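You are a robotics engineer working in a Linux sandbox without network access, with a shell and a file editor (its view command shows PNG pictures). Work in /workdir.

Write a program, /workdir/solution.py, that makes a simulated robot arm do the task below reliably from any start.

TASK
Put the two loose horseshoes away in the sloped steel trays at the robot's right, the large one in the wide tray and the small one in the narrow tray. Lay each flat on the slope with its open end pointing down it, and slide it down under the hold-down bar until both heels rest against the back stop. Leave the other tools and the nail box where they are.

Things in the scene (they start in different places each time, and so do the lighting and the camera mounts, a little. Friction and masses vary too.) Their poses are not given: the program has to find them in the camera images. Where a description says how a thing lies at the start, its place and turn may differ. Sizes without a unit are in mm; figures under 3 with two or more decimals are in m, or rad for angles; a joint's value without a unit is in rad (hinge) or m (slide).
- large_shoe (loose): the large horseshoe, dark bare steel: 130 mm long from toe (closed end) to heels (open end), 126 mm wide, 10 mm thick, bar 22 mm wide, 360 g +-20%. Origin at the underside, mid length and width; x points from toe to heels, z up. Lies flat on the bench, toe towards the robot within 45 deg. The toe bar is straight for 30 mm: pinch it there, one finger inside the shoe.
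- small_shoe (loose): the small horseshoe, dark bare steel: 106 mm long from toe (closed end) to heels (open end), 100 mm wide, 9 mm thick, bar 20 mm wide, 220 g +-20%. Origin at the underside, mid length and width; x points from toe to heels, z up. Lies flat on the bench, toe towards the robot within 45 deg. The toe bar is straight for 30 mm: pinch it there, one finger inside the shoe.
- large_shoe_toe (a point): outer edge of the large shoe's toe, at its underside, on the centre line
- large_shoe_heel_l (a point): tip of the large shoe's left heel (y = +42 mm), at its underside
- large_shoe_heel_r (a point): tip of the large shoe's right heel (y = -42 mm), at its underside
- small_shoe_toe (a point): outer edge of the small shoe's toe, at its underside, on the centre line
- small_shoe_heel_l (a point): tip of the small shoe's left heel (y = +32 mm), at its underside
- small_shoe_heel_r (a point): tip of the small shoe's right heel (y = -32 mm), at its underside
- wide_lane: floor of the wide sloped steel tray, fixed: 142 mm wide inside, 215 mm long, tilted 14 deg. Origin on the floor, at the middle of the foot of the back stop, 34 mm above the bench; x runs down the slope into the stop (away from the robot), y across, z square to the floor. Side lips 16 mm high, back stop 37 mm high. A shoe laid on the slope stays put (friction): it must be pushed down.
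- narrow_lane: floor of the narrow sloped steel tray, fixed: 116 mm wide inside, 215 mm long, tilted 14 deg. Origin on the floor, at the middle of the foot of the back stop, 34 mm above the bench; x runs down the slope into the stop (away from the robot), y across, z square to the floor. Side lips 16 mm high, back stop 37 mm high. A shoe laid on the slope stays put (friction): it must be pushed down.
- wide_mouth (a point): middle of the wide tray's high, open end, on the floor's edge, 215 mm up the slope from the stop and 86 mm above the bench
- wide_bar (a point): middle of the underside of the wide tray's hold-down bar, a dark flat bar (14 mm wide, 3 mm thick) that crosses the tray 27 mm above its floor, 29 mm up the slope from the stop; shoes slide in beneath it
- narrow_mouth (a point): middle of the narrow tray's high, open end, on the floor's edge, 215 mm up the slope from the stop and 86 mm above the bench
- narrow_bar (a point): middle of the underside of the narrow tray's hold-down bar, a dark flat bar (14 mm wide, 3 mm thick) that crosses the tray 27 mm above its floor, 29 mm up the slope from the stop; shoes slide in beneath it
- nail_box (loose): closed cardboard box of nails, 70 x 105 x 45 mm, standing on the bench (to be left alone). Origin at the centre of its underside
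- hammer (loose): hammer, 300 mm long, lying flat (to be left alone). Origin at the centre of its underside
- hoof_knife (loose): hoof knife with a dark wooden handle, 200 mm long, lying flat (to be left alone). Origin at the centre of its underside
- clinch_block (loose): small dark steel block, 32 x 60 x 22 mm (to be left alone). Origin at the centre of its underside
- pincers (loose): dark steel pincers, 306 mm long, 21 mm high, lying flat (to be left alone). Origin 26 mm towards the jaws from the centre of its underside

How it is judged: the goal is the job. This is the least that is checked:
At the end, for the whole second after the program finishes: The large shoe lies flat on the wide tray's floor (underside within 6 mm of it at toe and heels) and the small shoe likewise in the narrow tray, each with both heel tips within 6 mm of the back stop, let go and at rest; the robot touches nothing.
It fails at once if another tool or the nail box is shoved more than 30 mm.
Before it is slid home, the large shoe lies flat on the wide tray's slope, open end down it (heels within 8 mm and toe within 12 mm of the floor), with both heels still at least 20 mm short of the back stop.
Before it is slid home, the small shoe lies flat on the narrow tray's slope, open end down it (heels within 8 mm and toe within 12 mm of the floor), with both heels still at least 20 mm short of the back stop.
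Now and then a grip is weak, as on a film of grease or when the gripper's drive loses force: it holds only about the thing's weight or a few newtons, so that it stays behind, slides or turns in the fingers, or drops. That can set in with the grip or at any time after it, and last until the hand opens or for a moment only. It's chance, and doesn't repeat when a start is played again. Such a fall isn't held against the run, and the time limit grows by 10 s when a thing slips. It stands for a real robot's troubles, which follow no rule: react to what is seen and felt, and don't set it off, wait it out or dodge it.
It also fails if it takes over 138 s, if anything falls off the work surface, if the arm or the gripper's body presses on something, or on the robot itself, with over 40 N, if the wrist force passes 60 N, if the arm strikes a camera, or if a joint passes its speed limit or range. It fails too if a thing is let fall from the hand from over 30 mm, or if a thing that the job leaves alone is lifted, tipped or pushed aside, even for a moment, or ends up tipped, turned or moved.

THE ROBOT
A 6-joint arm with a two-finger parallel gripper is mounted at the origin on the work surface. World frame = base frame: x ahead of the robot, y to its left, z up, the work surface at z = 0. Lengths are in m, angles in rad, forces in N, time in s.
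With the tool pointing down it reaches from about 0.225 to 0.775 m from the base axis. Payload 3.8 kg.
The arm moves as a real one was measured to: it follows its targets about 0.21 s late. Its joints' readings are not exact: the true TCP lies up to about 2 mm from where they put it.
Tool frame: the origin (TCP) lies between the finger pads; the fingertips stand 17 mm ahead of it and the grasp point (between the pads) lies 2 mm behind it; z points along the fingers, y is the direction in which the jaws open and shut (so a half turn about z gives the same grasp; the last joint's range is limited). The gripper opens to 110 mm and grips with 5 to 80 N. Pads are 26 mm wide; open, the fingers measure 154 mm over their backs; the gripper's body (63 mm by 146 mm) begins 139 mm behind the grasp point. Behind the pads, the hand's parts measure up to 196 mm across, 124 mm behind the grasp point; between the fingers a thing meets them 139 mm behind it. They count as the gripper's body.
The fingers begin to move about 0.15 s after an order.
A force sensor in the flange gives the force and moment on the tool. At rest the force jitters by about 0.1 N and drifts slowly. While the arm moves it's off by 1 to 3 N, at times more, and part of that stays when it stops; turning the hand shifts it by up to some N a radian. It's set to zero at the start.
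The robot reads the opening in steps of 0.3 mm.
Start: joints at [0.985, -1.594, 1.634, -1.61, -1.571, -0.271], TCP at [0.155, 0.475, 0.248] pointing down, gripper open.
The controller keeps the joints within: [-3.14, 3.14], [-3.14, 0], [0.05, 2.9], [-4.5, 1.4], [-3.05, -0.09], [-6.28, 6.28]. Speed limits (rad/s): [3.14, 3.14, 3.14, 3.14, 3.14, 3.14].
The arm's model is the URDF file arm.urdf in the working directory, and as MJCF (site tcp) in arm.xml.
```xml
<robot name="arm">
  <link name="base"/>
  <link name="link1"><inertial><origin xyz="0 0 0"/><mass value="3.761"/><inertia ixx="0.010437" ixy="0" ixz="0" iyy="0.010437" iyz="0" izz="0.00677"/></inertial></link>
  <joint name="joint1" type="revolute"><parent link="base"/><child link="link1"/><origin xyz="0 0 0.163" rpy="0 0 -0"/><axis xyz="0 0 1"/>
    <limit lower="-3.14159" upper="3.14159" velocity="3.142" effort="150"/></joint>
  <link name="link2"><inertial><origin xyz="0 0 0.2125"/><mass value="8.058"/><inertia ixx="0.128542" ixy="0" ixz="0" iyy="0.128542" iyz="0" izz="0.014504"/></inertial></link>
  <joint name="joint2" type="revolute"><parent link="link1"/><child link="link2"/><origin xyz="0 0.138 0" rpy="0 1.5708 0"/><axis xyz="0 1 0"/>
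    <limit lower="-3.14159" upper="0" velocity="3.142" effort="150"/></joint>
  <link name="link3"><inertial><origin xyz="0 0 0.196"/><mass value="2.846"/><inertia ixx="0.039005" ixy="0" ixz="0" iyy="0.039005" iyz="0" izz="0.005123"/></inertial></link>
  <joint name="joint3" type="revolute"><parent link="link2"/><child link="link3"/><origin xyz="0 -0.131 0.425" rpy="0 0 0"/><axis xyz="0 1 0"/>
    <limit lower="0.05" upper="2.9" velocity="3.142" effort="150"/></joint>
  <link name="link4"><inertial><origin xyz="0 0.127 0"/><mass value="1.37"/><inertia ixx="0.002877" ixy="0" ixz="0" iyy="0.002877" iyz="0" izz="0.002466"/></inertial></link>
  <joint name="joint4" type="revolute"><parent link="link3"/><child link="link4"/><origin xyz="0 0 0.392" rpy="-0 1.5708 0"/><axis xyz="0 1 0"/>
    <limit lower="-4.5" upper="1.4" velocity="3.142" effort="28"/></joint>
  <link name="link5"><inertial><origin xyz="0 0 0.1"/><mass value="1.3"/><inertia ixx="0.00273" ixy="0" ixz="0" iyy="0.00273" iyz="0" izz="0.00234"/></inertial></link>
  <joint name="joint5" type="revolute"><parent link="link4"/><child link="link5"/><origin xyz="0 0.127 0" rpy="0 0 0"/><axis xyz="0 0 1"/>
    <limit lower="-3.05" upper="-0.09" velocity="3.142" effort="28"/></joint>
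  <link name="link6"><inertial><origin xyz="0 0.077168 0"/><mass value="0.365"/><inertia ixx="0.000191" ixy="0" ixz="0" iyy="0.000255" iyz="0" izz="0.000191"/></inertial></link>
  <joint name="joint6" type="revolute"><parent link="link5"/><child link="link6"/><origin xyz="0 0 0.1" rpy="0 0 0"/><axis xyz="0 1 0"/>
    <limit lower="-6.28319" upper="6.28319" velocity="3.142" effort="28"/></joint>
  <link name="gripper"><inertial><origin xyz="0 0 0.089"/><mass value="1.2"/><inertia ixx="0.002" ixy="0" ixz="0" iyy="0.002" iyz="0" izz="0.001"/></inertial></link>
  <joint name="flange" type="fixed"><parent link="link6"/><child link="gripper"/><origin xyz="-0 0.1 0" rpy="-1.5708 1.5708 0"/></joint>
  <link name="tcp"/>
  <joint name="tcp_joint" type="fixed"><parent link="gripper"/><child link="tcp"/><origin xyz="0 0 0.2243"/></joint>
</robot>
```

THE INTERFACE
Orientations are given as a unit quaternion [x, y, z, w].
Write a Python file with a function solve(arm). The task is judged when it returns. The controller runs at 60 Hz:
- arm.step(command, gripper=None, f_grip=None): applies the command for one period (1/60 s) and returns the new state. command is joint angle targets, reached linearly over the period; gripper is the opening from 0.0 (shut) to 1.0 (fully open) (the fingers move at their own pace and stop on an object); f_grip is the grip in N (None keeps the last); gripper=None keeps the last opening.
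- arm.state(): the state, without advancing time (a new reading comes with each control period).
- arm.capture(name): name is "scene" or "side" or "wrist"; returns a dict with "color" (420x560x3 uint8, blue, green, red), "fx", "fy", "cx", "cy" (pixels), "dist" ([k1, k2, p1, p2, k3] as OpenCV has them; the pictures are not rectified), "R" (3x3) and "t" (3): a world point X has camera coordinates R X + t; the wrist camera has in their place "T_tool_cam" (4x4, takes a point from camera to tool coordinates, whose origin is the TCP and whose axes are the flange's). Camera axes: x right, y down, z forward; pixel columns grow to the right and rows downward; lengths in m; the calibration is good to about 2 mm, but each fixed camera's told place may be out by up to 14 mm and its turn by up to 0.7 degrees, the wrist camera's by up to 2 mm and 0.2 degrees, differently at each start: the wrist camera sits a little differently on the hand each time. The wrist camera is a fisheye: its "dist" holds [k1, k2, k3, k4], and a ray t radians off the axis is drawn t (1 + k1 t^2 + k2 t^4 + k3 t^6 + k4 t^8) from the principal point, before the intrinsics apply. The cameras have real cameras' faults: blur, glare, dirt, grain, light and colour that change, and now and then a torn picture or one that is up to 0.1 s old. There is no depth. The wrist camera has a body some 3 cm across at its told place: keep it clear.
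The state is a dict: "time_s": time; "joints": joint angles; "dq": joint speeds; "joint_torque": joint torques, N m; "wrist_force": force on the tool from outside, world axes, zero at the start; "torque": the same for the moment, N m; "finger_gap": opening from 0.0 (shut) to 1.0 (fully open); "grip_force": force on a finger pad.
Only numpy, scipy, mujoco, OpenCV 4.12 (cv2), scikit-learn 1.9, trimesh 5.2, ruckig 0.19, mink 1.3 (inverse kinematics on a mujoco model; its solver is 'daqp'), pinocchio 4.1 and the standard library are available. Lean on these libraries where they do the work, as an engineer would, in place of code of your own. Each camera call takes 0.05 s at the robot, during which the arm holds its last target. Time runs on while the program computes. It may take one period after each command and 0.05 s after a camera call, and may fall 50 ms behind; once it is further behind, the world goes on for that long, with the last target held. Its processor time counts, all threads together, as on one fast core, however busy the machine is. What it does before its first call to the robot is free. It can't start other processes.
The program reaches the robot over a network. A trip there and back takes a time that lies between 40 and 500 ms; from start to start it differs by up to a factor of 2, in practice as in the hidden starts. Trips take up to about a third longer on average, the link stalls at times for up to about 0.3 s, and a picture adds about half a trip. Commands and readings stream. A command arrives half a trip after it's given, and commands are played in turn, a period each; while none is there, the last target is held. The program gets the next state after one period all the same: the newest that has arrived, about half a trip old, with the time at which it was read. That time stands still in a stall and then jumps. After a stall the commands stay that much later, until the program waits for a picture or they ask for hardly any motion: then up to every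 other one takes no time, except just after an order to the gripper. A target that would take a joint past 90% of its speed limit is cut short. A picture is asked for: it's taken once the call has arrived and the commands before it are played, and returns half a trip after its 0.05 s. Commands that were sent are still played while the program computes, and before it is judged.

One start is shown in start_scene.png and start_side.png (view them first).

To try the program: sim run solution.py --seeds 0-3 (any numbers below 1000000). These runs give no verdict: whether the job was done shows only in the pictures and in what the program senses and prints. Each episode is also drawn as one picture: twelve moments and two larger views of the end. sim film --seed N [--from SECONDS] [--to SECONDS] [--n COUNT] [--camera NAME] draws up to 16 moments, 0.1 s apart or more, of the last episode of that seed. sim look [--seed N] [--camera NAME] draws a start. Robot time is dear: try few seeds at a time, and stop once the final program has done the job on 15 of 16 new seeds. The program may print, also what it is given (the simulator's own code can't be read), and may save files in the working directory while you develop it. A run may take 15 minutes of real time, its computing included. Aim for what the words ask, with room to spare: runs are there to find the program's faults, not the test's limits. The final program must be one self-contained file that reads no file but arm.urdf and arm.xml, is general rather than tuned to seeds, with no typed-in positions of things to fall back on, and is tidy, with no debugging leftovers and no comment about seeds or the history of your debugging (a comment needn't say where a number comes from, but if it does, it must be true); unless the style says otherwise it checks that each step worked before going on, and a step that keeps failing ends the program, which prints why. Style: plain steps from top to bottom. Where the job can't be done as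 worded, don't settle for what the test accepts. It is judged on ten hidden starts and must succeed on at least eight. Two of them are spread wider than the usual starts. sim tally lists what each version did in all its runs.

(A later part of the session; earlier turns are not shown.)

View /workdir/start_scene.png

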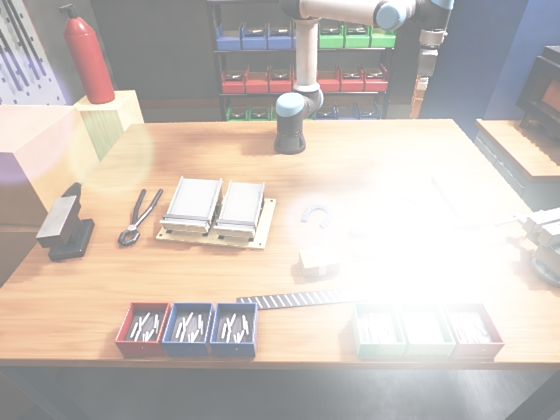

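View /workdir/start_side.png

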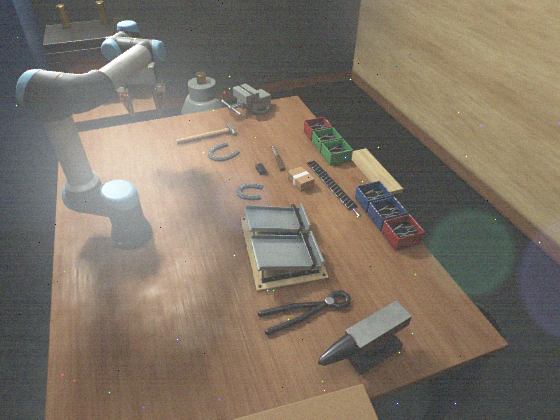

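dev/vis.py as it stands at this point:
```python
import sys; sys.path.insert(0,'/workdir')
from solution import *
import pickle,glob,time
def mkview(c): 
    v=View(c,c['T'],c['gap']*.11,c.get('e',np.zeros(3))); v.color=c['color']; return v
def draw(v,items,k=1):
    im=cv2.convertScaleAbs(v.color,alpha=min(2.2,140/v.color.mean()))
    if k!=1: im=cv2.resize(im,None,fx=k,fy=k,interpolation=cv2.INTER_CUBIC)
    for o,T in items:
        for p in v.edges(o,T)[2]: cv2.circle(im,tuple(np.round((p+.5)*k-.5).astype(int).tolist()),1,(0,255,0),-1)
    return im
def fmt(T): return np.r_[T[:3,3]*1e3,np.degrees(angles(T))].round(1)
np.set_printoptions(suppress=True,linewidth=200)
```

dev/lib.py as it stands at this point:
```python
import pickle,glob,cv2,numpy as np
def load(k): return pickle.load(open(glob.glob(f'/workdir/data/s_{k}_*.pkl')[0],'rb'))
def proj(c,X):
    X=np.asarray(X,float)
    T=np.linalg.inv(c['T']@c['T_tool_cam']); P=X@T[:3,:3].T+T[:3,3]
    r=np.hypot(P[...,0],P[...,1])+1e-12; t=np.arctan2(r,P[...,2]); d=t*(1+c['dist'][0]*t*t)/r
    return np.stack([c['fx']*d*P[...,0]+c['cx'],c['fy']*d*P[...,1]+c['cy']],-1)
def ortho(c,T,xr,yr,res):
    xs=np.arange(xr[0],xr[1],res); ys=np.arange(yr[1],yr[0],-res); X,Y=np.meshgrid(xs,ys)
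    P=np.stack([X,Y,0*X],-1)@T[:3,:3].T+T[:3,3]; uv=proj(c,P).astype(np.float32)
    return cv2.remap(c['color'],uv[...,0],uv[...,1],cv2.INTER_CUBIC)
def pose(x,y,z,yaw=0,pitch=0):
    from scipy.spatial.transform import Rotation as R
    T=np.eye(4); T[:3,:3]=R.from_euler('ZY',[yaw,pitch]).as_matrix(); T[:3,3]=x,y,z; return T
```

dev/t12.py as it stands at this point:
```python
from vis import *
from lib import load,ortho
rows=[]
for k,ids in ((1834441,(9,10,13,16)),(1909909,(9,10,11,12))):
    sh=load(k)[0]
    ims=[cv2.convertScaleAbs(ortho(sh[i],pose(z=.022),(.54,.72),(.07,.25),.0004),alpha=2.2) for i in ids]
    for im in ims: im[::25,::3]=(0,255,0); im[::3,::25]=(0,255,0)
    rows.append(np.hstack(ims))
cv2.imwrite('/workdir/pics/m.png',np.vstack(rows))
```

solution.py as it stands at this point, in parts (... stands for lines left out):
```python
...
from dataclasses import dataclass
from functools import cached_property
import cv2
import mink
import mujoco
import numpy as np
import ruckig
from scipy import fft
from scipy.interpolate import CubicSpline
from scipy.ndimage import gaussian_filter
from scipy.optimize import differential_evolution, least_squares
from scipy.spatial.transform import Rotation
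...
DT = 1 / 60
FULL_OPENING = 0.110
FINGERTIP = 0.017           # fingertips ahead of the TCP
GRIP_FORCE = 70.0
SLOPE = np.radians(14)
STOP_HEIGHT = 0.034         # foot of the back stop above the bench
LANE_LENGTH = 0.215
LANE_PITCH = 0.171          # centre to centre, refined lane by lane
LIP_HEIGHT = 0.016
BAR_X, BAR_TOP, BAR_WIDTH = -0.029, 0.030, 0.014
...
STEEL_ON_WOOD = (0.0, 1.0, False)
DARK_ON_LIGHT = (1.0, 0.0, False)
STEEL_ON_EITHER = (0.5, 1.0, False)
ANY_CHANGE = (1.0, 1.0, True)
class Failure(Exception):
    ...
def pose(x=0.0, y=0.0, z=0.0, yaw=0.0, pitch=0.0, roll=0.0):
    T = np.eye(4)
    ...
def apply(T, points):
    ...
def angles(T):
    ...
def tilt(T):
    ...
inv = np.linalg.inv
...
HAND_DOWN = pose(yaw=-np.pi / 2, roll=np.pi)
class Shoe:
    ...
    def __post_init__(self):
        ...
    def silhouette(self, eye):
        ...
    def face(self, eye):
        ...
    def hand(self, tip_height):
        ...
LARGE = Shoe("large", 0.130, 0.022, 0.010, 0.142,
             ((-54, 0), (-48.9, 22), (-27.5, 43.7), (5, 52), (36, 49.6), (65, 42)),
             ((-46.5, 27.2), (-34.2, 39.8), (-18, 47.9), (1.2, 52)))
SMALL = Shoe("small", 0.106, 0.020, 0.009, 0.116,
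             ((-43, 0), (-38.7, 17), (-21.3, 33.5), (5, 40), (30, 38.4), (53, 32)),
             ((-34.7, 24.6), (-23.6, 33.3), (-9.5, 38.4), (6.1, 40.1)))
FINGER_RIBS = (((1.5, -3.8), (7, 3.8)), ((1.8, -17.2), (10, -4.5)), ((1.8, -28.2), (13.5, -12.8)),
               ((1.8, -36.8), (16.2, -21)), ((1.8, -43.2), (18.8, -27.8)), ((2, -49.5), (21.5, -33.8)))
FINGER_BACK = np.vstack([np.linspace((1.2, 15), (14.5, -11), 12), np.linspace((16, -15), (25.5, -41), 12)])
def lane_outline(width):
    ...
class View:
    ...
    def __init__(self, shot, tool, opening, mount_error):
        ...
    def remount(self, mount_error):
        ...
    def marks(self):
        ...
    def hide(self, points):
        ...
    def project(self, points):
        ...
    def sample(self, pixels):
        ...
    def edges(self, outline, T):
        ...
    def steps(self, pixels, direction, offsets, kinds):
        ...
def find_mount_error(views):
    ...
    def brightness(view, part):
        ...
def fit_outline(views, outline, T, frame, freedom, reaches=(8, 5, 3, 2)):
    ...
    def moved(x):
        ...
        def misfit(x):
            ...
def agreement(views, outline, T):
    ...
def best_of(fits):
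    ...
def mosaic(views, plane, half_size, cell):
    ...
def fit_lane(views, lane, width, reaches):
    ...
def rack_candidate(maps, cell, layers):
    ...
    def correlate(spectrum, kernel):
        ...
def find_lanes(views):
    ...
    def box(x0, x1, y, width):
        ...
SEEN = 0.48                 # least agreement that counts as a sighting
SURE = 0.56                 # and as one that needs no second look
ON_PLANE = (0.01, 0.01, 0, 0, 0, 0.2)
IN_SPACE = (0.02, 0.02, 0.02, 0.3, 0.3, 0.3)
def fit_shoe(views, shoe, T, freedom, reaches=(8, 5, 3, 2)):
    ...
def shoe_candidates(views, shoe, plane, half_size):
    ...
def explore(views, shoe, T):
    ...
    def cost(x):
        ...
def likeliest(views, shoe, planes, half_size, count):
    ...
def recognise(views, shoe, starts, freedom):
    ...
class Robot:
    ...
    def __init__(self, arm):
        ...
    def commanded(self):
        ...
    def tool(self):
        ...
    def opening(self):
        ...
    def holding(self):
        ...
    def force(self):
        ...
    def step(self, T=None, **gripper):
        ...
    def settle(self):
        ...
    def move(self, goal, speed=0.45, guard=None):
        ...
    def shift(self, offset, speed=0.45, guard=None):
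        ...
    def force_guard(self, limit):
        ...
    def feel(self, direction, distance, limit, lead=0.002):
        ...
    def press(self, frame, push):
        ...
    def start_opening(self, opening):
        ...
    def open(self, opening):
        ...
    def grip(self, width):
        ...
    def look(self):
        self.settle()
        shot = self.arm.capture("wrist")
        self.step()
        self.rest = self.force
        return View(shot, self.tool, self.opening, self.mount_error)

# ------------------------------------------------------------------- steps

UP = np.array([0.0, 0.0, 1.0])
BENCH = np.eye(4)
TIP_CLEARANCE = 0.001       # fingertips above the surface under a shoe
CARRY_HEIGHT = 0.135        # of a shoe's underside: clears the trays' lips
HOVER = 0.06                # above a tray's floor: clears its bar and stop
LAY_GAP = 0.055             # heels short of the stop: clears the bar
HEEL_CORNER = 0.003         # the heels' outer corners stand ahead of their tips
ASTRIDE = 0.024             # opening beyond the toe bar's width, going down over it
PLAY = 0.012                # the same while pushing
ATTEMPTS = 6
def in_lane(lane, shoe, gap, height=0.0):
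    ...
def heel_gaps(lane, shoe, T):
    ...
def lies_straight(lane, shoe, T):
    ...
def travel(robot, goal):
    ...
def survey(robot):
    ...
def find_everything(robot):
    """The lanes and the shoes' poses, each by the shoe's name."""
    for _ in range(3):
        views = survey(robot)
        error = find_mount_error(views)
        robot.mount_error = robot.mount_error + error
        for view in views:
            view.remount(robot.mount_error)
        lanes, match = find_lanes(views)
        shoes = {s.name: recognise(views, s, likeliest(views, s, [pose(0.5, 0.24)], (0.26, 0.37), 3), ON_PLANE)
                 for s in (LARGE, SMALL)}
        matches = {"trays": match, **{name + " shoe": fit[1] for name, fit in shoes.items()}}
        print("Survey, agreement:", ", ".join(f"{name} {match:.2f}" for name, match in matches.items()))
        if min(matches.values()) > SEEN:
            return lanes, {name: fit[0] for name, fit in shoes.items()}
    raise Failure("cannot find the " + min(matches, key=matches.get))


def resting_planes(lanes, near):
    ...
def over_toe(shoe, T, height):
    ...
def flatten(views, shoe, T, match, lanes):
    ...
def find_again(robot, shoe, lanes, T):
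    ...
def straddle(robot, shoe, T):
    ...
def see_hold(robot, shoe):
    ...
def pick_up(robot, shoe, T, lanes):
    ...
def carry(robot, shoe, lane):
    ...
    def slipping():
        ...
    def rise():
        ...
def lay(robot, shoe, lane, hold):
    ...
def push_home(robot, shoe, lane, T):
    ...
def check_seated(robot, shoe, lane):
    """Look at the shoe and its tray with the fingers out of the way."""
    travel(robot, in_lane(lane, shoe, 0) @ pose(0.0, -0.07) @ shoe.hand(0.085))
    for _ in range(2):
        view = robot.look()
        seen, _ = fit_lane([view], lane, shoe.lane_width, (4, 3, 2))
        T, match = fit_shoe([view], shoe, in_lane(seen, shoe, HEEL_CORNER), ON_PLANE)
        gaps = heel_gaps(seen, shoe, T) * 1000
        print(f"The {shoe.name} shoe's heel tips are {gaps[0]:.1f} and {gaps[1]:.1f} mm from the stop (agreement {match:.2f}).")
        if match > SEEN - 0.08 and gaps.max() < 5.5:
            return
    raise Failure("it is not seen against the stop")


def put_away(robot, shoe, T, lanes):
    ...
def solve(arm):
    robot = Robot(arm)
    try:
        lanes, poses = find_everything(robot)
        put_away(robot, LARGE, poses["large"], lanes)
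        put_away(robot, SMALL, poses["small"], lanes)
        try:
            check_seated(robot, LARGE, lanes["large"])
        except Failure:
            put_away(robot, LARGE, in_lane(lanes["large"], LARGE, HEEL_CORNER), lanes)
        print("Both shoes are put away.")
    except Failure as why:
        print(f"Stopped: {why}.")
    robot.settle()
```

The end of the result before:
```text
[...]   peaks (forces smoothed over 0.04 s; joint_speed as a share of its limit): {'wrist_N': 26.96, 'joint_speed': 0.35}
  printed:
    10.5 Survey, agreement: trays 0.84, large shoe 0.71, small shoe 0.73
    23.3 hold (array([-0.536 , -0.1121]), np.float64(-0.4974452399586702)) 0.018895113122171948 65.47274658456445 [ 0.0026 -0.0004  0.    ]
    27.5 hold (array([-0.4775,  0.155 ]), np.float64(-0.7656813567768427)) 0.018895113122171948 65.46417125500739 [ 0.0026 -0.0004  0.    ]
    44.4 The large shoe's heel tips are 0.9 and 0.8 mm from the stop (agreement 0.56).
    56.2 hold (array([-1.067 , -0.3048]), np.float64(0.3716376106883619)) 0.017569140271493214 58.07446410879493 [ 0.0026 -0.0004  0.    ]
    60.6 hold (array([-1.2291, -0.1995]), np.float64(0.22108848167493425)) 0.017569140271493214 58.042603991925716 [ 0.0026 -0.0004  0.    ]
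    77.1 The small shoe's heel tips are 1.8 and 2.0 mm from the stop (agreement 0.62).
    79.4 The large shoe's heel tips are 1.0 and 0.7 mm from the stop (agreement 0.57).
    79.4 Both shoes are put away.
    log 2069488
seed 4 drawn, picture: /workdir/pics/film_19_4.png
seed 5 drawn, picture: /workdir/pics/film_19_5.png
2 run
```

```bash
cd /workdir; cat > dev/t12.py <<'EOF'
from vis import *
from lib import load,ortho
sh=load(2077432)[0]; print([(i,round(s['t'])) for i,s in enumerate(sh)])
n=len(sh)
ims=[cv2.convertScaleAbs(ortho(sh[i],pose(z=.022),(.54,.72),(.07,.25),.0004),alpha=2.2) for i in (n-6,n-5)]
for im in ims: im[::25,::3]=(0,255,0); im[::3,::25]=(0,255,0)
cv2.imwrite('/workdir/pics/m.png',np.hstack(ims))
EOF
python dev/t12.py; sim film --seed 5 --n 2 --camera scene; sed -n '1,/^# -* motion/p' solution.py; awk 'length>120{print FNR}' solution.py
```

View /workdir/pics/m.png

```text
[(0, 3), (1, 6), (2, 8), (3, 11), (4, 17), (5, 26), (6, 29), (7, 30), (8, 38), (9, 43), (10, 50), (11, 60), (12, 64), (13, 72), (14, 76), (15, 84), (16, 94), (17, 96)]
picture: /workdir/pics/part_1_5.png
"""Put two horseshoes away in their sloped trays.

Everything is found with the wrist camera: a template search on a rectified
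mosaic, then a fit of the thing's outline to the edges in the pictures.
Heights and the back stop are found by touch.  Poses are 4x4 matrices.
"""
from dataclasses import dataclass
from functools import cached_property

import cv2
import mink
import mujoco
import numpy as np
import ruckig
from scipy import fft
from scipy.interpolate import CubicSpline
from scipy.ndimage import gaussian_filter
from scipy.optimize import differential_evolution, least_squares
from scipy.spatial.transform import Rotation

cv2.setNumThreads(1)

DT = 1 / 60
FULL_OPENING = 0.110
FINGERTIP = 0.017           # fingertips ahead of the TCP
GRIP_FORCE = 70.0

SLOPE = np.radians(14)
STOP_HEIGHT = 0.034         # foot of the back stop above the bench
LANE_LENGTH = 0.215
LANE_PITCH = 0.171          # centre to centre, refined lane by lane
LIP_HEIGHT = 0.016
BAR_X, BAR_TOP, BAR_WIDTH = -0.029, 0.030, 0.014

# Kinds of edge: the weights of brightness and of warmth, and whether they may rise or fall outwards.
STEEL_ON_WOOD = (0.0, 1.0, False)
DARK_ON_LIGHT = (1.0, 0.0, False)
STEEL_ON_EITHER = (0.5, 1.0, False)
ANY_CHANGE = (1.0, 1.0, True)


class Failure(Exception):
    """A step did not work; the message says why."""


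# ---------------------------------------------------------------- geometry

def pose(x=0.0, y=0.0, z=0.0, yaw=0.0, pitch=0.0, roll=0.0):
    T = np.eye(4)
    T[:3, :3] = Rotation.from_euler("ZYX", [yaw, pitch, roll]).as_matrix()
    T[:3, 3] = x, y, z
    return T


def apply(T, points):
    return np.einsum("ij,...j->...i", T[:3, :3], points) + T[:3, 3]


def angles(T):
    """Yaw, pitch and roll."""
    return Rotation.from_matrix(T[:3, :3]).as_euler("ZYX")


def tilt(T):
    return np.arccos(np.clip(T[2, 2], -1, 1))


inv = np.linalg.inv

# The tool pointing down a frame's z, jaws along its x, camera on its left.
HAND_DOWN = pose(yaw=-np.pi / 2, roll=np.pi)


@dataclass
class Shoe:
    name: str
    length: float
    bar: float
    thickness: float
    lane_width: float
    half_line: tuple        # centre line of the bar from toe to left heel, mm
    half_nails: tuple       # nail holes of the left branch, mm

    def __post_init__(self):
        half = np.array(self.half_line) / 1000
        knots = np.vstack([half[:0:-1] * [1, -1], half])
        along = np.r_[0, np.cumsum(np.linalg.norm(np.diff(knots, axis=0), axis=1))]
        spline, u = CubicSpline(along, knots), np.linspace(0, along[-1], 50)
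        self.line = spline(u)
        ahead = spline(u, 1) / np.linalg.norm(spline(u, 1), axis=1)[:, None]
        out = ahead[:, ::-1] * [-1, 1]
        edge, across = out * self.bar / 2, np.linspace(-0.35, 0.35, 6)[:, None] * self.bar
        self.polygon = np.vstack([self.line + edge, (self.line - edge)[::-1]])
        rim = np.vstack([self.polygon, self.line[0] + across * out[0], self.line[-1] + across * out[-1]])
        normals = np.vstack([out, -out[::-1], [-ahead[0]] * 6, [ahead[-1]] * 6])
        self.rim, self.normals = np.c_[rim, np.zeros(len(rim))], np.c_[normals, np.zeros(len(rim))]
        grooved = (np.abs(self.line[:, 1]) > 0.023) & (self.line[:, 0] < 0.012)
        groove = np.vstack([(self.line + s * 0.0022 * out)[grooved] for s in (1, -1)])
        self.groove = np.c_[groove, np.full(len(groove), self.thickness)]
        self.groove_normals = np.c_[np.vstack([out[grooved], -out[grooved]]), np.zeros(len(groove))]
        self.nails = np.array([(x / 1000, s * y / 1000, self.thickness) for x, y in self.half_nails for s in (1, -1)])
        self.heels = np.c_[self.line[[0, -1]], [0, 0]]
        self.pinch_x = (self.bar - self.length) / 2

    def silhouette(self, eye):
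        """The outline seen from a point: lower edges where a side faces it, else upper."""
        points = self.rim.copy()
        points[((eye - points) * self.normals).sum(1) < 0, 2] = self.thickness
        return points, self.normals, np.tile(STEEL_ON_EITHER, (len(points), 1))

    def face(self, eye):
        """The top face's rim and nail grooves, which show on steel and among shadows too."""
        return (np.vstack([self.rim + [0, 0, self.thickness], self.groove]),
                np.vstack([self.normals, self.groove_normals]),
                np.array([ANY_CHANGE] * len(self.rim) + [DARK_ON_LIGHT] * len(self.groove)))

    def hand(self, tip_height):
        """The tool's pose astride the toe bar, in the shoe's frame."""
        return pose(self.pinch_x, 0, FINGERTIP + tip_height) @ HAND_DOWN


LARGE = Shoe("large", 0.130, 0.022, 0.010, 0.142,
             ((-54, 0), (-48.9, 22), (-27.5, 43.7), (5, 52), (36, 49.6), (65, 42)),
             ((-46.5, 27.2), (-34.2, 39.8), (-18, 47.9), (1.2, 52)))
SMALL = Shoe("small", 0.106, 0.020, 0.009, 0.116,
             ((-43, 0), (-38.7, 17), (-21.3, 33.5), (5, 40), (30, 38.4), (53, 32)),
             ((-34.7, 24.6), (-23.6, 33.3), (-9.5, 38.4), (6.1, 40.1)))


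# A finger's side as (mm out from the pad, mm ahead of the TCP): the ends of its ribs, and its back.
FINGER_RIBS = (((1.5, -3.8), (7, 3.8)), ((1.8, -17.2), (10, -4.5)), ((1.8, -28.2), (13.5, -12.8)),
               ((1.8, -36.8), (16.2, -21)), ((1.8, -43.2), (18.8, -27.8)), ((2, -49.5), (21.5, -33.8)))
FINGER_BACK = np.vstack([np.linspace((1.2, 15), (14.5, -11), 12), np.linspace((16, -15), (25.5, -41), 12)])


def lane_outline(width):
    """The edges of a tray that show from above: bar, stop, mouth and lips."""
    lip, end, near, far = width / 2 + 0.004, width / 2 + 0.0055, BAR_X - BAR_WIDTH / 2, BAR_X + BAR_WIDTH / 2
    lines = [((near, -lip, BAR_TOP - 0.002), (near, lip, BAR_TOP - 0.002), (-1, 0, 0), ANY_CHANGE, 14),
             ((far, -lip, BAR_TOP), (far, lip, BAR_TOP), (1, 0, 0), ANY_CHANGE, 14),
             ((0.007, -lip, 0.037), (0.007, lip, 0.037), (1, 0, 0), STEEL_ON_WOOD, 28),
             ((-0.219, -lip, 0), (-0.219, lip, 0), (-1, 0, 0), STEEL_ON_WOOD, 16)]
    for s in (-1, 1):
        lines += [((near + 0.003, s * end, BAR_TOP), (far - 0.003, s * end, BAR_TOP), (0, s, 0), ANY_CHANGE, 5),
                  ((0.001, s * lip, 0.037), (0.006, s * lip, 0.037), (0, s, 0), STEEL_ON_WOOD, 4),
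                  ((-0.21, s * lip, LIP_HEIGHT), (-0.05, s * lip, LIP_HEIGHT), (0, s, 0), STEEL_ON_WOOD, 20)]
    points = np.vstack([np.linspace(a, b, n) for a, b, _, _, n in lines])
    normals = np.vstack([[normal] * n for _, _, normal, _, n in lines]).astype(float)
    kinds = np.vstack([[mix] * n for _, _, _, mix, n in lines])
    return lambda eye: (points, normals, kinds)


# ------------------------------------------------------------------ vision

class View:
    """A wrist picture as maps of log brightness and warmth (wood is warm, steel is not)."""

    def __init__(self, shot, tool, opening, mount_error):
        self.tool, self.opening, self.told_mount = tool, opening, shot["T_tool_cam"]
        self.remount(mount_error)
        self.K = np.array([[shot["fx"], 0, shot["cx"]], [0, shot["fy"], shot["cy"]], [0, 0, 1]])
        self.dist = np.array(shot["dist"], float)
        logs = np.log(cv2.GaussianBlur(cv2.medianBlur(shot["color"], 3).astype(np.float32), (0, 0), 0.8) + 8)
        self.maps = np.dstack([logs[..., 2], logs[..., 2] - logs[..., 0]])
        self.clear = np.zeros(logs.shape[:2], np.uint8)
        self.clear[3:365, 3:-3] = 1
        finger = [(0.013, -0.002, 0.020), (0.013, 0.005, 0.020), (0.015, 0.022, -0.04), (0.016, -0.002, -0.085),
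                  (0.016, 0.036, -0.085), (0.018, 0.040, -0.13), (0.018, -0.002, -0.13)]
        for side in (-1, 1):
            self.hide(apply(tool, [(s * x, side * (opening / 2 + y), z) for x, y, z in finger for s in (-1, 1)]))

    def remount(self, mount_error):
        self.camera = self.tool @ pose(*mount_error) @ self.told_mount
        self.from_world = inv(self.camera)

    @cached_property
    def marks(self):
        """Softened maps of edge direction (doubled angle), thin dark lines and small bright spots."""
        gradient = cv2.Sobel(self.maps, -1, 1, 0) + 1j * cv2.Sobel(self.maps, -1, 0, 1)
        direction = (gradient ** 2).sum(2) / ((np.abs(gradient) ** 2).sum(2) + 0.15 ** 2)
        disc = cv2.getStructuringElement(cv2.MORPH_ELLIPSE, (9, 9))
        dark, bright = (np.tanh(cv2.morphologyEx(self.maps[..., 0], op, disc) / 0.3) for op in (cv2.MORPH_BLACKHAT, cv2.MORPH_TOPHAT))
        marks = np.dstack([direction.real, direction.imag, dark, bright]) * self.clear[..., None]
        return cv2.GaussianBlur(marks.astype(np.float32), (0, 0), 1.5)

    def hide(self, points):
        cv2.fillConvexPoly(self.clear, cv2.convexHull(self.project(points).astype(np.int32)), 0)

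    def project(self, points):
        local = apply(self.from_world, points).reshape(-1, 1, 3)
        flat = local[..., :2] / np.maximum(local[..., 2:], 1e-3)
        return cv2.fisheye.distortPoints(flat, self.K, self.dist).reshape(np.shape(points)[:-1] + (2,))

    def sample(self, pixels):
        """The maps at a 2-D array of pixels, and which of those are not hidden."""
        pixels = pixels.astype(np.float32)
        return (cv2.remap(self.maps, pixels, None, cv2.INTER_LINEAR, borderMode=cv2.BORDER_REPLICATE),
                cv2.remap(self.clear, pixels, None, cv2.INTER_NEAREST) > 0)

    def edges(self, outline, T):
        """A model's edge points with their pixels and outward directions in the picture."""
        points, normals, kinds = outline(apply(inv(T), self.camera[:3, 3]))
        pixels = self.project(apply(T, points))
        tangent = self.project(apply(T, points + 0.001 * np.cross([0, 0, 1], normals))) - pixels
        outward = tangent[:, ::-1] * [-1, 1] / (np.linalg.norm(tangent, axis=1)[:, None] + 1e-9)
        return points, kinds, pixels, outward

    def steps(self, pixels, direction, offsets, kinds):
        """The edge strength at offsets along a direction from each pixel, and whether all is in sight."""
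        places = pixels[:, None] + offsets[None, :, None] * direction[:, None]
        (ahead, clear), (behind, also) = (self.sample(places + s * direction[:, None]) for s in (1, -1))
        change = (ahead - behind) * kinds[:, None, :2]
        return np.where(kinds[:, 2:] > 0, np.linalg.norm(change, axis=2), change.sum(2)), (clear & also).all(1)


def find_mount_error(views):
    """How far the camera sits from its told place along the tool's x and y, from the ribs of the open fingers."""
    ribs = np.array([np.linspace(a, b, 8) for a, b in FINGER_RIBS])
    walls = np.vstack([np.linspace((0.9, 14), (0.9, -48), 20), FINGER_BACK])
    pockets = np.vstack([(ribs[1:, 1:-1] + ribs[:-1, 1:-1]).reshape(-1, 2) / 2, np.linspace((2.2, 7), (3.5, 3), 6)])
    errors = np.mgrid[-0.004:0.004:41j, -0.004:0.004:41j, 0:1].reshape(3, -1).T

    def brightness(view, part):
        points = [(-0.013, side * (view.opening / 2 + y / 1000), z / 1000) for y, z in part for side in (-1, 1)]
        return view.sample(view.project(apply(view.tool, points - errors[:, None])))[0][..., 0].mean(1)

    contrast = sum(brightness(v, ribs.reshape(-1, 2)) + brightness(v, walls) - 2 * brightness(v, pockets) for v in views)
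    return errors[np.argmax(contrast)]


def fit_outline(views, outline, T, frame, freedom, reaches=(8, 5, 3, 2)):
    """Move pose T until the outline lies on the pictures' edges.

    `freedom` is how far (m, rad) it may plausibly move along and about the
    x, y, z of `frame`, given in T's own coordinates; zero locks a direction.
    """
    freedom = np.array(freedom, float)
    free = freedom > 0

    def moved(x):
        d = np.zeros(6)
        d[free] = x * freedom[free]
        return T @ frame @ pose(*d[:3], *d[:2:-1]) @ inv(frame)

    x = np.zeros(free.sum())
    for reach in reaches:
        matches = []
        offsets = np.arange(-reach, reach + 0.1, 0.5)
        for view in views:
            points, kinds, pixels, outward = view.edges(outline, moved(x))
            steps, clear = view.steps(pixels, outward, offsets, kinds)
            best = np.argmax(steps * (1 - 0.4 * (offsets / reach) ** 2), axis=1)
            strength = steps[np.arange(len(best)), best]
            keep = clear & (strength > 0.01)
            if keep.sum() > 10:
                found = pixels + outward * offsets[best, None]
                weight = np.minimum(strength[keep] / np.median(strength[keep]), 1)
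                matches.append((view, points[keep], found[keep], outward[keep] * weight[:, None]))
        if not matches:
            break

        def misfit(x):
            guess = moved(x)
            return np.concatenate([((v.project(apply(guess, p)) - f) * n).sum(1) for v, p, f, n in matches] + [x])

        x = least_squares(misfit, x, loss="cauchy", f_scale=reach / 3, max_nfev=6).x
    return moved(x)


def agreement(views, outline, T):
    """How well the pictures' gradients point out of the outline: near 1 for a match, 0 by chance."""
    cosines, here = [], np.zeros(1)
    for view in views:
        _, kinds, pixels, outward = view.edges(outline, T)
        across, clear = view.steps(pixels, outward, here, kinds)
        along, _ = view.steps(pixels, outward[:, ::-1] * [-1, 1], here, kinds)
        cosines.extend((across / np.sqrt(across ** 2 + 16 * along ** 2 + 0.03 ** 2))[clear, 0])
    return np.sum(cosines) / max(len(cosines), 0.6 * len(pixels))


def best_of(fits):
    return max(fits, key=lambda fit: fit[1])


def mosaic(views, plane, half_size, cell):
    """The maps as seen square on to a plane (rows along its y, columns along its x), and where they are known."""
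    x, y = np.meshgrid(*(np.arange(-h, h, cell) for h in half_size))
    points = apply(plane, np.dstack([x, y, 0 * x]))
    total, weights = np.zeros(x.shape + (2,)), np.full(x.shape, 1e-9)
    for view in views:
        maps, clear = view.sample(view.project(points))
        weight = clear / np.linalg.norm(points - view.camera[:3, 3], axis=2) ** 12
        total += (maps - np.median(view.maps[:240:4, ::4], axis=(0, 1))) * weight[..., None]
        weights += weight
    return (total / weights[..., None]).astype(np.float32), np.uint8(weights > 1e-6)


def fit_lane(views, lane, width, reaches):
    """A tray's (lane frame, agreement), fitted in the two views most nearly above it."""
    views = sorted(views, key=lambda view: abs(apply(inv(lane), view.camera[:3, 3])[1] + 0.03))[:2]
    outline = lane_outline(width)
    lane = fit_outline(views, outline, lane, pose(BAR_X, pitch=-SLOPE), (0.01, 0.01, 0, 0, 0, 0.05), reaches)
    return lane, agreement(views, outline, lane)


def rack_candidate(maps, cell, layers):
    """The (column, row, yaw) at which a template correlates best with a mosaic.

    Each layer is (polygons, margin, kind of edge around the polygons).
    """
    radius = int(max(np.linalg.norm(p, axis=1).max() + margin for ps, margin, _ in layers for p in ps) / cell) + 1
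    rows, columns = maps.shape[:2]
    size = [fft.next_fast_len(n + radius, real=True) for n in (rows, columns)]
    spectra = [fft.rfft2([image, image ** 2], size) for image in (maps @ np.float32(kind[:2]) for _, _, kind in layers)]

    def correlate(spectrum, kernel):
        full = fft.irfft2(spectrum * fft.rfft2(kernel[::-1, ::-1], size), size)
        return full[..., radius:radius + rows, radius:radius + columns]

    results = []
    for yaw in np.radians(np.arange(-56, 57, 4)):
        score = 0
        for (polygons, margin, _), spectrum in zip(layers, spectra):
            inside = np.zeros((2 * radius + 1,) * 2, np.uint8)
            for polygon in polygons:
                corners = polygon @ pose(yaw=yaw)[:2, :2].T / cell + radius
                cv2.fillPoly(inside, [np.round(corners * 16).astype(np.int32)], 1, shift=4)
            near = (cv2.distanceTransform(1 - inside, cv2.DIST_L2, 3) <= margin / cell).astype(np.float32)
            near /= near.sum()
            template = near * (inside - (near * inside).sum())
            mean, square = correlate(spectrum, near)
            spread = np.sqrt((np.maximum(square - mean ** 2, 0) + 0.03 ** 2) * (template * inside).sum())
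            score = score - correlate(spectrum[0], template) / spread
        _, best, _, (column, row) = cv2.minMaxLoc(score)
        results.append((best, column, row, yaw))
    return max(results)[1:]


def find_lanes(views):
    """The trays' lane frames, by name of the shoe that belongs there, and the worse one's agreement."""
    def box(x0, x1, y, width):
        return np.array([(x0, y - width / 2), (x1, y - width / 2), (x1, y + width / 2), (x0, y + width / 2)])

    bar_x, _, bar_z = apply(pose(z=STOP_HEIGHT, pitch=SLOPE), (BAR_X, 0, BAR_TOP))
    right_side, half_size, cell, stop = pose(0.52, -0.24, bar_z), (0.3, 0.36), 0.006, 0.1
    maps, _ = mosaic(views, right_side, half_size, cell)
    results = []
    for side in (-1, 1):
        trays = [(LARGE, side * LANE_PITCH / 2), (SMALL, -side * LANE_PITCH / 2)]
        floors = [box(stop - LANE_LENGTH, stop + 0.015, y, s.lane_width + 0.008) for s, y in trays]
        bars = [box(stop + bar_x - 0.006, stop + bar_x + 0.006, y, s.lane_width + 0.01) for s, y in trays]
        column, row, yaw = rack_candidate(maps, cell, [(floors, 0.03, STEEL_ON_WOOD), (bars, 0.02, DARK_ON_LIGHT)])
        rack = right_side @ pose(column * cell - half_size[0], row * cell - half_size[1], STOP_HEIGHT - bar_z, yaw)
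        fits = {s.name: best_of(fit_lane(views, rack @ pose(stop + dx, y, pitch=SLOPE), s.lane_width, (10, 6, 3, 2))
                                for dx in (-0.012, 0, 0.012)) for s, y in trays}
        results.append(({name: fit[0] for name, fit in fits.items()}, min(match for _, match in fits.values())))
    return best_of(results)


SEEN = 0.48                 # least agreement that counts as a sighting
SURE = 0.56                 # and as one that needs no second look
ON_PLANE = (0.01, 0.01, 0, 0, 0, 0.2)
IN_SPACE = (0.02, 0.02, 0.02, 0.3, 0.3, 0.3)


def fit_shoe(views, shoe, T, freedom, reaches=(8, 5, 3, 2)):
    rough = fit_outline(views, shoe.silhouette, T, np.eye(4), freedom, reaches)
    fits = [fit_outline(views, shoe.face, start, np.eye(4), freedom, (4, 3, 2)) for start in (T, rough)]
    return best_of((fit, agreement(views, shoe.face, fit)) for fit in fits + [rough])


def shoe_candidates(views, shoe, plane, half_size):
    """The best (score, pose) on a plane for each yaw, by the directions of edges whatever their sign."""
    cell = 0.003
    maps, seen = mosaic(views, plane @ pose(z=shoe.thickness), half_size, cell / 2)
    gradient = (cv2.Sobel(maps, -1, 1, 0) + 1j * cv2.Sobel(maps, -1, 0, 1)) * cv2.erode(seen, None)[..., None]
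    field = (gradient ** 2).sum(2) / ((np.abs(gradient) ** 2).sum(2) + 0.25 ** 2)
    field = gaussian_filter(field, 1.2)[::2, ::2]
    size = [fft.next_fast_len(n + int(0.09 / cell)) for n in field.shape]
    spectrum = fft.fft2(field, size)
    rim, normals = (part @ [1, 1j, 0] for part in shoe.face(None)[:2])
    results = []
    for yaw in np.radians(np.arange(-180, 180, 8)):
        places = np.round(rim * np.exp(1j * yaw) / cell)
        template = np.zeros(size, np.complex64)
        np.add.at(template, (places.imag.astype(int), places.real.astype(int)), (normals * np.exp(1j * yaw)) ** 2)
        score = fft.ifft2(spectrum * np.conj(fft.fft2(template))).real[:field.shape[0], :field.shape[1]]
        _, best, _, (column, row) = cv2.minMaxLoc(score)
        results.append((best / len(rim), plane @ pose(column * cell - half_size[0], row * cell - half_size[1], 0, yaw)))
    return results


def explore(views, shoe, T):
    """The pose within some 3 cm and 30 degrees of T that best explains the pictures' rims, grooves and nail holes."""
    n = len(shoe.polygon)
    rim = shoe.rim[:n:2] + [0, 0, shoe.thickness]
    points = np.vstack([rim, shoe.groove.reshape(2, -1, 3).mean(0), shoe.nails])

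    def cost(x):
        turns = Rotation.from_euler("ZYX", x[3:].T).as_matrix()
        world = apply(T, points @ turns.transpose(0, 2, 1) + x[:3].T[:, None])
        score = 0
        for view in views:
            pixels = view.project(world).astype(np.float32)
            marks = cv2.remap(view.marks, pixels, None, cv2.INTER_LINEAR)
            tangent = np.gradient(pixels[:, :len(rim)] @ [1, 1j], axis=1)
            edges = -(marks[:, :len(rim), :2] @ [1, -1j] * (tangent / np.abs(tangent)) ** 2).real
            nails = len(shoe.nails)
            score += edges.mean(1) + 0.6 * marks[:, len(rim):-nails, 2].mean(1) + 0.6 * marks[:, -nails:, 3].mean(1)
        return -score

    bounds = [(-b, b) for b in (0.02, 0.02, 0.03, 0.5, 0.5, 0.5)]
    found = differential_evolution(cost, bounds, popsize=20, maxiter=60, tol=0.02, mutation=(0.4, 0.8), recombination=0.9,
                                   polish=False, vectorized=True, updating="deferred", x0=np.zeros(6), rng=0)
    return T @ pose(*found.x)


def likeliest(views, shoe, planes, half_size, count):
    """The best few distinct candidates on a set of planes."""
    poses = []
    for _, T in sorted((c for plane in planes for c in shoe_candidates(views, shoe, plane, half_size)), key=lambda c: -c[0]):
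        if all(np.linalg.norm(T[:3, 3] - P[:3, 3]) > 0.015 or T[:3, 0] @ P[:3, 0] < 0.94 for P in poses):
            poses.append(T)
        if len(poses) == count:
            break
    return poses


def recognise(views, shoe, starts, freedom):
    """The best (pose, agreement) fitted from the starts that the other shoe does not explain better."""
    other = LARGE if shoe is SMALL else SMALL
    for T, match in sorted((fit_shoe(views, shoe, T, freedom) for T in starts), key=lambda fit: -fit[1]):
        if tilt(T) < 1.15 and match > fit_shoe(views, other, T, freedom)[1]:
            return T, match
    return None, 0.0


# ------------------------------------------------------------------ motion
182
227
413
421
831
```

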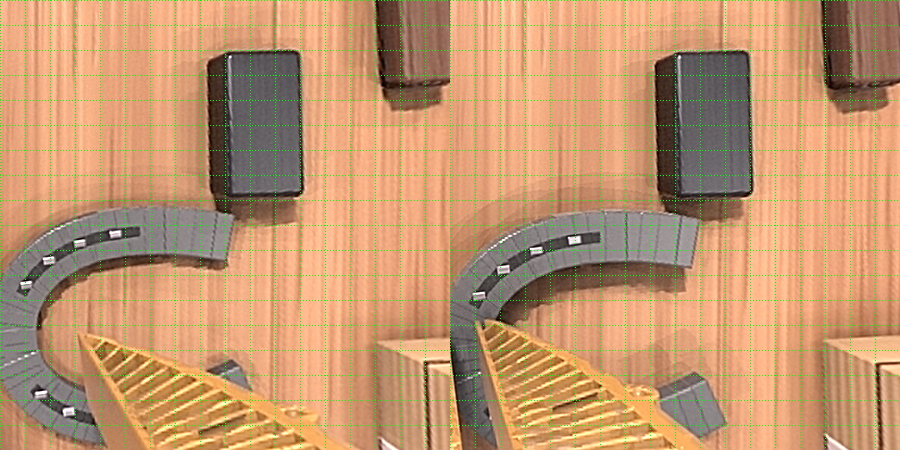

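```bash
cd /workdir; python - <<'EOF'
s=open('solution.py').read()
def r(a,b):
    global s
    assert a in s,a
    s=s.replace(a,b)
r('''        dark, bright = (np.tanh(cv2.morphologyEx(self.maps[..., 0], op, disc) / 0.3) for op in (cv2.MORPH_BLACKHAT, cv2.MORPH_TOPHAT))''','''        dark, bright = (np.tanh(cv2.morphologyEx(self.maps[..., 0], op, disc) / 0.3)
                        for op in (cv2.MORPH_BLACKHAT, cv2.MORPH_TOPHAT))''')
r('''    contrast = sum(brightness(v, ribs.reshape(-1, 2)) + brightness(v, walls) - 2 * brightness(v, pockets) for v in views)''','''    contrast = sum(brightness(view, ribs.reshape(-1, 2)) + brightness(view, walls) - 2 * brightness(view, pockets)
                   for view in views)''')
r('''tol=0.02, mutation=(0.4, 0.8), recombination=0.9,
                                   polish=False, vectorized=True, updating="deferred", x0=np.zeros(6), rng=0)''','''tol=0.02, mutation=(0.4, 0.8),
                                   recombination=0.9, polish=False, vectorized=True, updating="deferred",
                                   x0=np.zeros(6), rng=0)''')
r('''    poses = []
    for _, T in sorted((c for plane in planes for c in shoe_candidates(views, shoe, plane, half_size)), key=lambda c: -c[0]):''','''    candidates, poses = [c for plane in planes for c in shoe_candidates(views, shoe, plane, half_size)], []
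    for _, T in sorted(candidates, key=lambda c: -c[0]):''')
r('''        print(f"The {shoe.name} shoe's heel tips are {gaps[0]:.1f} and {gaps[1]:.1f} mm from the stop (agreement {match:.2f}).")''','''        print(f"The {shoe.name} shoe's heel tips are {gaps[0]:.1f} and {gaps[1]:.1f} mm from the stop"
              f" (agreement {match:.2f}).")''')
r("np.vstack([[mix] * n for _, _, _, mix, n in lines])","np.vstack([[kind] * n for _, _, _, kind, n in lines])")
r("if min(matches.values()) > SEEN:","if min(matches.values()) > SURE:")
r('''        error = find_mount_error(views)
        robot.mount_error = robot.mount_error + error
''','''        robot.mount_error = robot.mount_error + find_mount_error(views)
''')
r('''def fit_shoe(views, shoe, T, freedom, reaches=(8, 5, 3, 2)):
    rough = fit_outline(views, shoe.silhouette, T, np.eye(4), freedom, reaches)''','''def fit_shoe(views, shoe, T, freedom):
    """A shoe's (pose, agreement), fitted from a nearby pose."""
    rough = fit_outline(views, shoe.silhouette, T, np.eye(4), freedom, (8, 5, 3, 2))''')
r("frame, freedom, reaches=(8, 5, 3, 2)):","frame, freedom, reaches):")
r('''zero locks a direction.
''','''zero locks a direction.
    `reaches` is how many pixels away an edge is sought in each round.
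''')
r("        self.polygon = np.vstack([self.line + edge, (self.line - edge)[::-1]])\n        rim = np.vstack([self.polygon, self.line[0] + across * out[0], self.line[-1] + across * out[-1]])",
  "        rim = np.vstack([self.line + edge, (self.line - edge)[::-1],\n                         self.line[0] + across * out[0], self.line[-1] + across * out[-1]])")
r("    n = len(shoe.polygon)\n    rim = shoe.rim[:n:2]","    rim = shoe.rim[:2 * len(shoe.line):2]")
r('''Heights and the back stop are found by touch.  Poses are 4x4 matrices.
''','''Heights and the back stop are found by touch.  Poses are 4x4 matrices.

For each shoe: straddle the toe, pick it up, carry it, lay it on the slope,
push it home, check.  See put_away() and solve() at the end.
''')
r("\n# ------------------------------------------------------------------- steps","\n\n# ------------------------------------------------------------------- steps")
r('''        try:
            check_seated(robot, LARGE, lanes["large"])''','''        try:    # a dropped small shoe may have disturbed the large one
            check_seated(robot, LARGE, lanes["large"])''')
open('solution.py','w').write(s)
EOF
python -m pyflakes solution.py 2>&1 | head; python - <<'EOF'
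import sys; sys.path.insert(0,'/workdir/dev')
from vis import *
from lib import load
sh=load(1946144)[0]; V=[mkview(c) for c in sh]; lanes,_=find_lanes(V[:4]); f,l=resting_planes(lanes,np.array([.57,-.03,.1])); W=V[7:9]
st=likeliest(W,LARGE,f,(.14,.14),4)+likeliest(W,LARGE,l,(.12,.12),3); T,m=recognise(W,LARGE,[explore(W,LARGE,x) for x in st],IN_SPACE); print(fmt(T),m)
EOF
sim run solution.py --seeds 100-103
```

```text
[571.  -23.   60.8  -3.   26.1 -40.4] 0.7041239993362932
seed 100: ran (79.33 s, 1.5 s of it while the program computed)
  peaks (forces smoothed over 0.04 s; joint_speed as a share of its limit): {'wrist_N': 27.66, 'joint_speed': 0.36}
  printed:
    Survey, agreement: trays 0.80, large shoe 0.72, small shoe 0.69
    The large shoe's heel tips are 1.6 and 1.3 mm from the stop (agreement 0.58).
    The small shoe's heel tips are 2.0 and 1.7 mm from the stop (agreement 0.58).
    The large shoe's heel tips are 1.6 and 1.4 mm from the stop (agreement 0.57).
    Both shoes are put away.
seed 101: ran (95.76 s, 1.43 s of it while the program computed)
  peaks (forces smoothed over 0.04 s; joint_speed as a share of its limit): {'wrist_N': 22.48, 'joint_speed': 0.35}
  printed:
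    Survey, agreement: trays 0.84, large shoe 0.73, small shoe 0.74
    The large shoe, attempt 1: it slipped out of the fingers.
    The large shoe, attempt 2: it slipped out of the fingers.
    The large shoe's heel tips are 1.5 and 1.4 mm from the stop (agreement 0.58).
    The small shoe's heel tips are 2.3 and 1.5 mm from the stop (agreement 0.55).
    The large shoe's heel tips are 1.5 and 1.4 mm from the stop (agreement 0.57).
    Both shoes are put away.
seed 102: ran (73.85 s, 1.38 s of it while the program computed)
  peaks (forces smoothed over 0.04 s; joint_speed as a share of its limit): {'wrist_N': 26.98, 'joint_speed': 0.36}
  printed:
    Survey, agreement: trays 0.71, large shoe 0.72, small shoe 0.68
    The large shoe's heel tips are 1.0 and 0.9 mm from the stop (agreement 0.47).
    The small shoe's heel tips are 1.6 and 2.1 mm from the stop (agreement 0.49).
    The large shoe's heel tips are 1.4 and 0.4 mm from the stop (agreement 0.48).
    Both shoes are put away.
seed 103: ran (88.88 s, 1.23 s of it while the program computed)
  peaks (forces smoothed over 0.04 s; joint_speed as a share of its limit): {'wrist_N': 30.02, 'joint_speed': 0.38}
  printed:
    Survey, agreement: trays 0.78, large shoe 0.73, small shoe 0.72
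    The large shoe's heel tips are 1.2 and 0.9 mm from the stop (agreement 0.56).
    The small shoe's heel tips are 1.6 and 1.8 mm from the stop (agreement 0.58).
    The large shoe's heel tips are 1.2 and 1.0 mm from the stop (agreement 0.57).
    Both shoes are put away.
seed 100 drawn, picture: /workdir/pics/film_23_100.png
seed 101 drawn, picture: /workdir/pics/film_23_101.png
seed 102 drawn, picture: /workdir/pics/film_23_102.png
seed 103 drawn, picture: /workdir/pics/film_23_103.png
4 run
```

View /workdir/pics/film_23_102.png

```bash
cd /workdir; sim run solution.py --seeds 104-109
```

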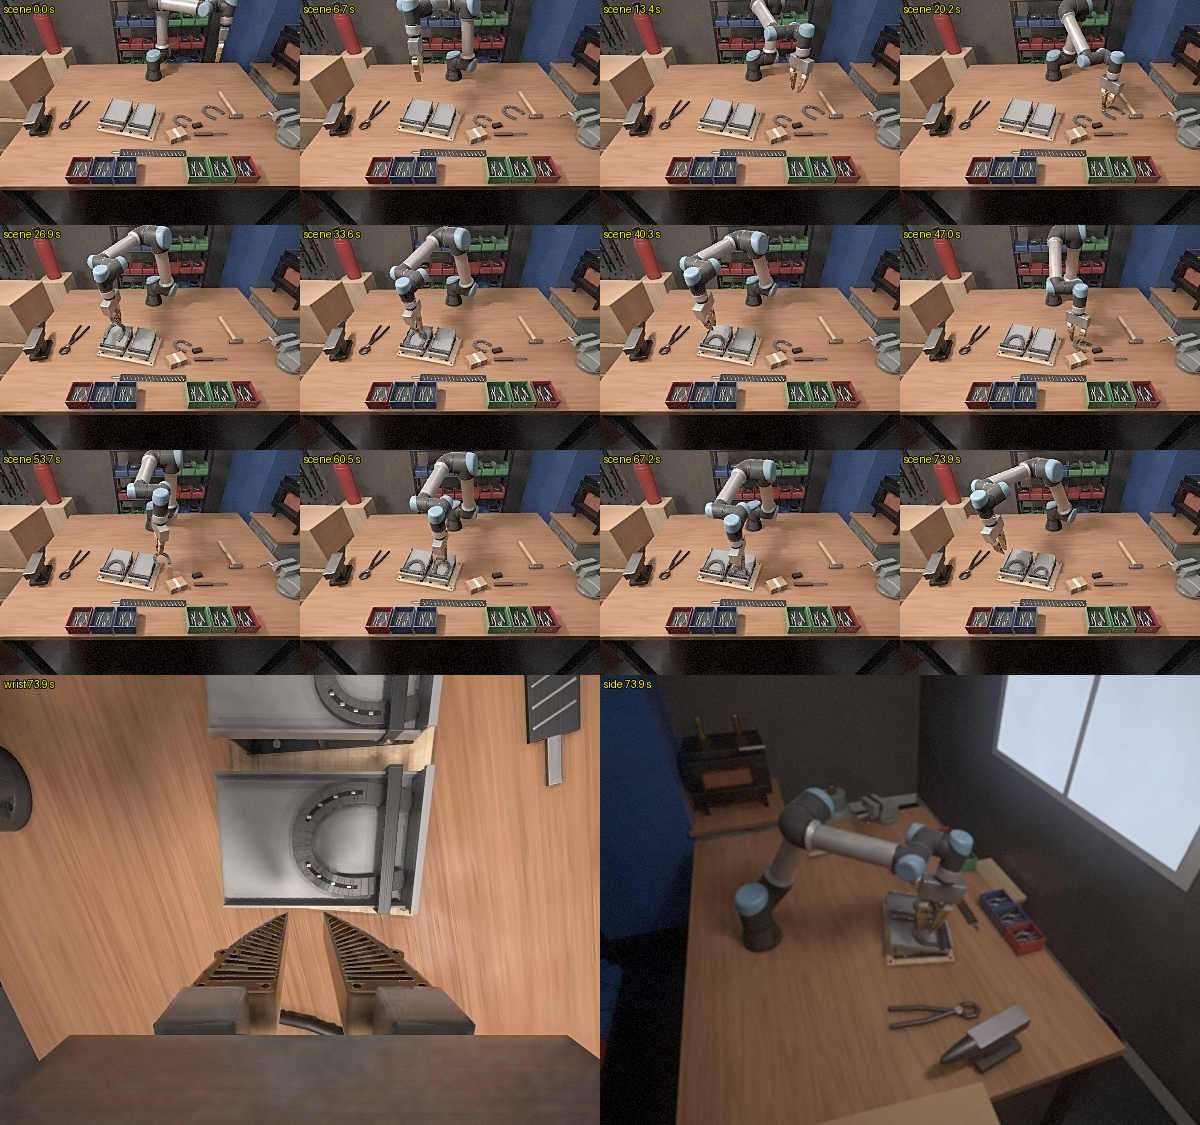

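```text
seed 104: ran (74.63 s, 1.55 s of it while the program computed)
  peaks (forces smoothed over 0.04 s; joint_speed as a share of its limit): {'wrist_N': 28.54, 'joint_speed': 0.36}
  printed:
    Survey, agreement: trays 0.86, large shoe 0.72, small shoe 0.73
    The large shoe's heel tips are 1.8 and 1.7 mm from the stop (agreement 0.54).
    The small shoe's heel tips are 2.1 and 2.0 mm from the stop (agreement 0.51).
    The large shoe's heel tips are 1.8 and 1.6 mm from the stop (agreement 0.55).
    Both shoes are put away.
seed 105: ran (86.08 s, 1.99 s of it while the program computed)
  peaks (forces smoothed over 0.04 s; joint_speed as a share of its limit): {'wrist_N': 22.04, 'joint_speed': 0.36}
  printed:
    Survey, agreement: trays 0.68, large shoe 0.74, small shoe 0.74
    The large shoe, attempt 1: it slipped out of the fingers.
    The large shoe's heel tips are 1.5 and 1.9 mm from the stop (agreement 0.58).
    The small shoe's heel tips are 3.2 and 3.9 mm from the stop (agreement 0.54).
    The large shoe's heel tips are 1.5 and 1.9 mm from the stop (agreement 0.59).
    Both shoes are put away.
seed 106: ran (76.67 s, 1.32 s of it while the program computed)
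  peaks (forces smoothed over 0.04 s; joint_speed as a share of its limit): {'wrist_N': 30.54, 'joint_speed': 0.46}
  printed:
    Survey, agreement: trays 0.80, large shoe 0.74, small shoe 0.74
    The large shoe's heel tips are 1.7 and 1.8 mm from the stop (agreement 0.60).
    The small shoe's heel tips are 2.0 and 2.5 mm from the stop (agreement 0.62).
    The large shoe's heel tips are 1.6 and 1.7 mm from the stop (agreement 0.60).
    Both shoes are put away.
seed 107: ran (77.58 s, 1.12 s of it while the program computed)
  peaks (forces smoothed over 0.04 s; joint_speed as a share of its limit): {'wrist_N': 28.12, 'joint_speed': 0.4}
  printed:
    Survey, agreement: trays 0.86, large shoe 0.72, small shoe 0.74
    The large shoe's heel tips are 1.7 and 1.4 mm from the stop (agreement 0.60).
    The small shoe's heel tips are 2.7 and 2.4 mm from the stop (agreement 0.59).
    The large shoe's heel tips are 1.6 and 1.5 mm from the stop (agreement 0.59).
    Both shoes are put away.
seed 108: ran (80.53 s, 1.52 s of it while the program computed)
  peaks (forces smoothed over 0.04 s; joint_speed as a share of its limit): {'wrist_N': 28.46, 'joint_speed': 0.37}
  printed:
    Survey, agreement: trays 0.81, large shoe 0.72, small shoe 0.72
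    The large shoe's heel tips are 1.0 and 1.3 mm from the stop (agreement 0.52).
    The small shoe's heel tips are 1.8 and 1.9 mm from the stop (agreement 0.51).
    The large shoe's heel tips are 1.0 and 1.0 mm from the stop (agreement 0.51).
    Both shoes are put away.
seed 109: ran (73.63 s, 1.48 s of it while the program computed)
  peaks (forces smoothed over 0.04 s; joint_speed as a share of its limit): {'wrist_N': 26.78, 'joint_speed': 0.36}
  printed:
    Survey, agreement: trays 0.75, large shoe 0.68, small shoe 0.72
    The large shoe's heel tips are 2.0 and 1.5 mm from the stop (agreement 0.61).
    The small shoe's heel tips are 2.2 and 1.7 mm from the stop (agreement 0.61).
    The large shoe's heel tips are 1.9 and 1.4 mm from the stop (agreement 0.61).
    Both shoes are put away.
seed 104 drawn, picture: /workdir/pics/film_29_104.png
seed 105 drawn, picture: /workdir/pics/film_29_105.png
seed 106 drawn, picture: /workdir/pics/film_29_106.png
seed 107 drawn, picture: /workdir/pics/film_29_107.png
seed 108 drawn, picture: /workdir/pics/film_29_108.png
seed 109 drawn, picture: /workdir/pics/film_29_109.png
6 run
```

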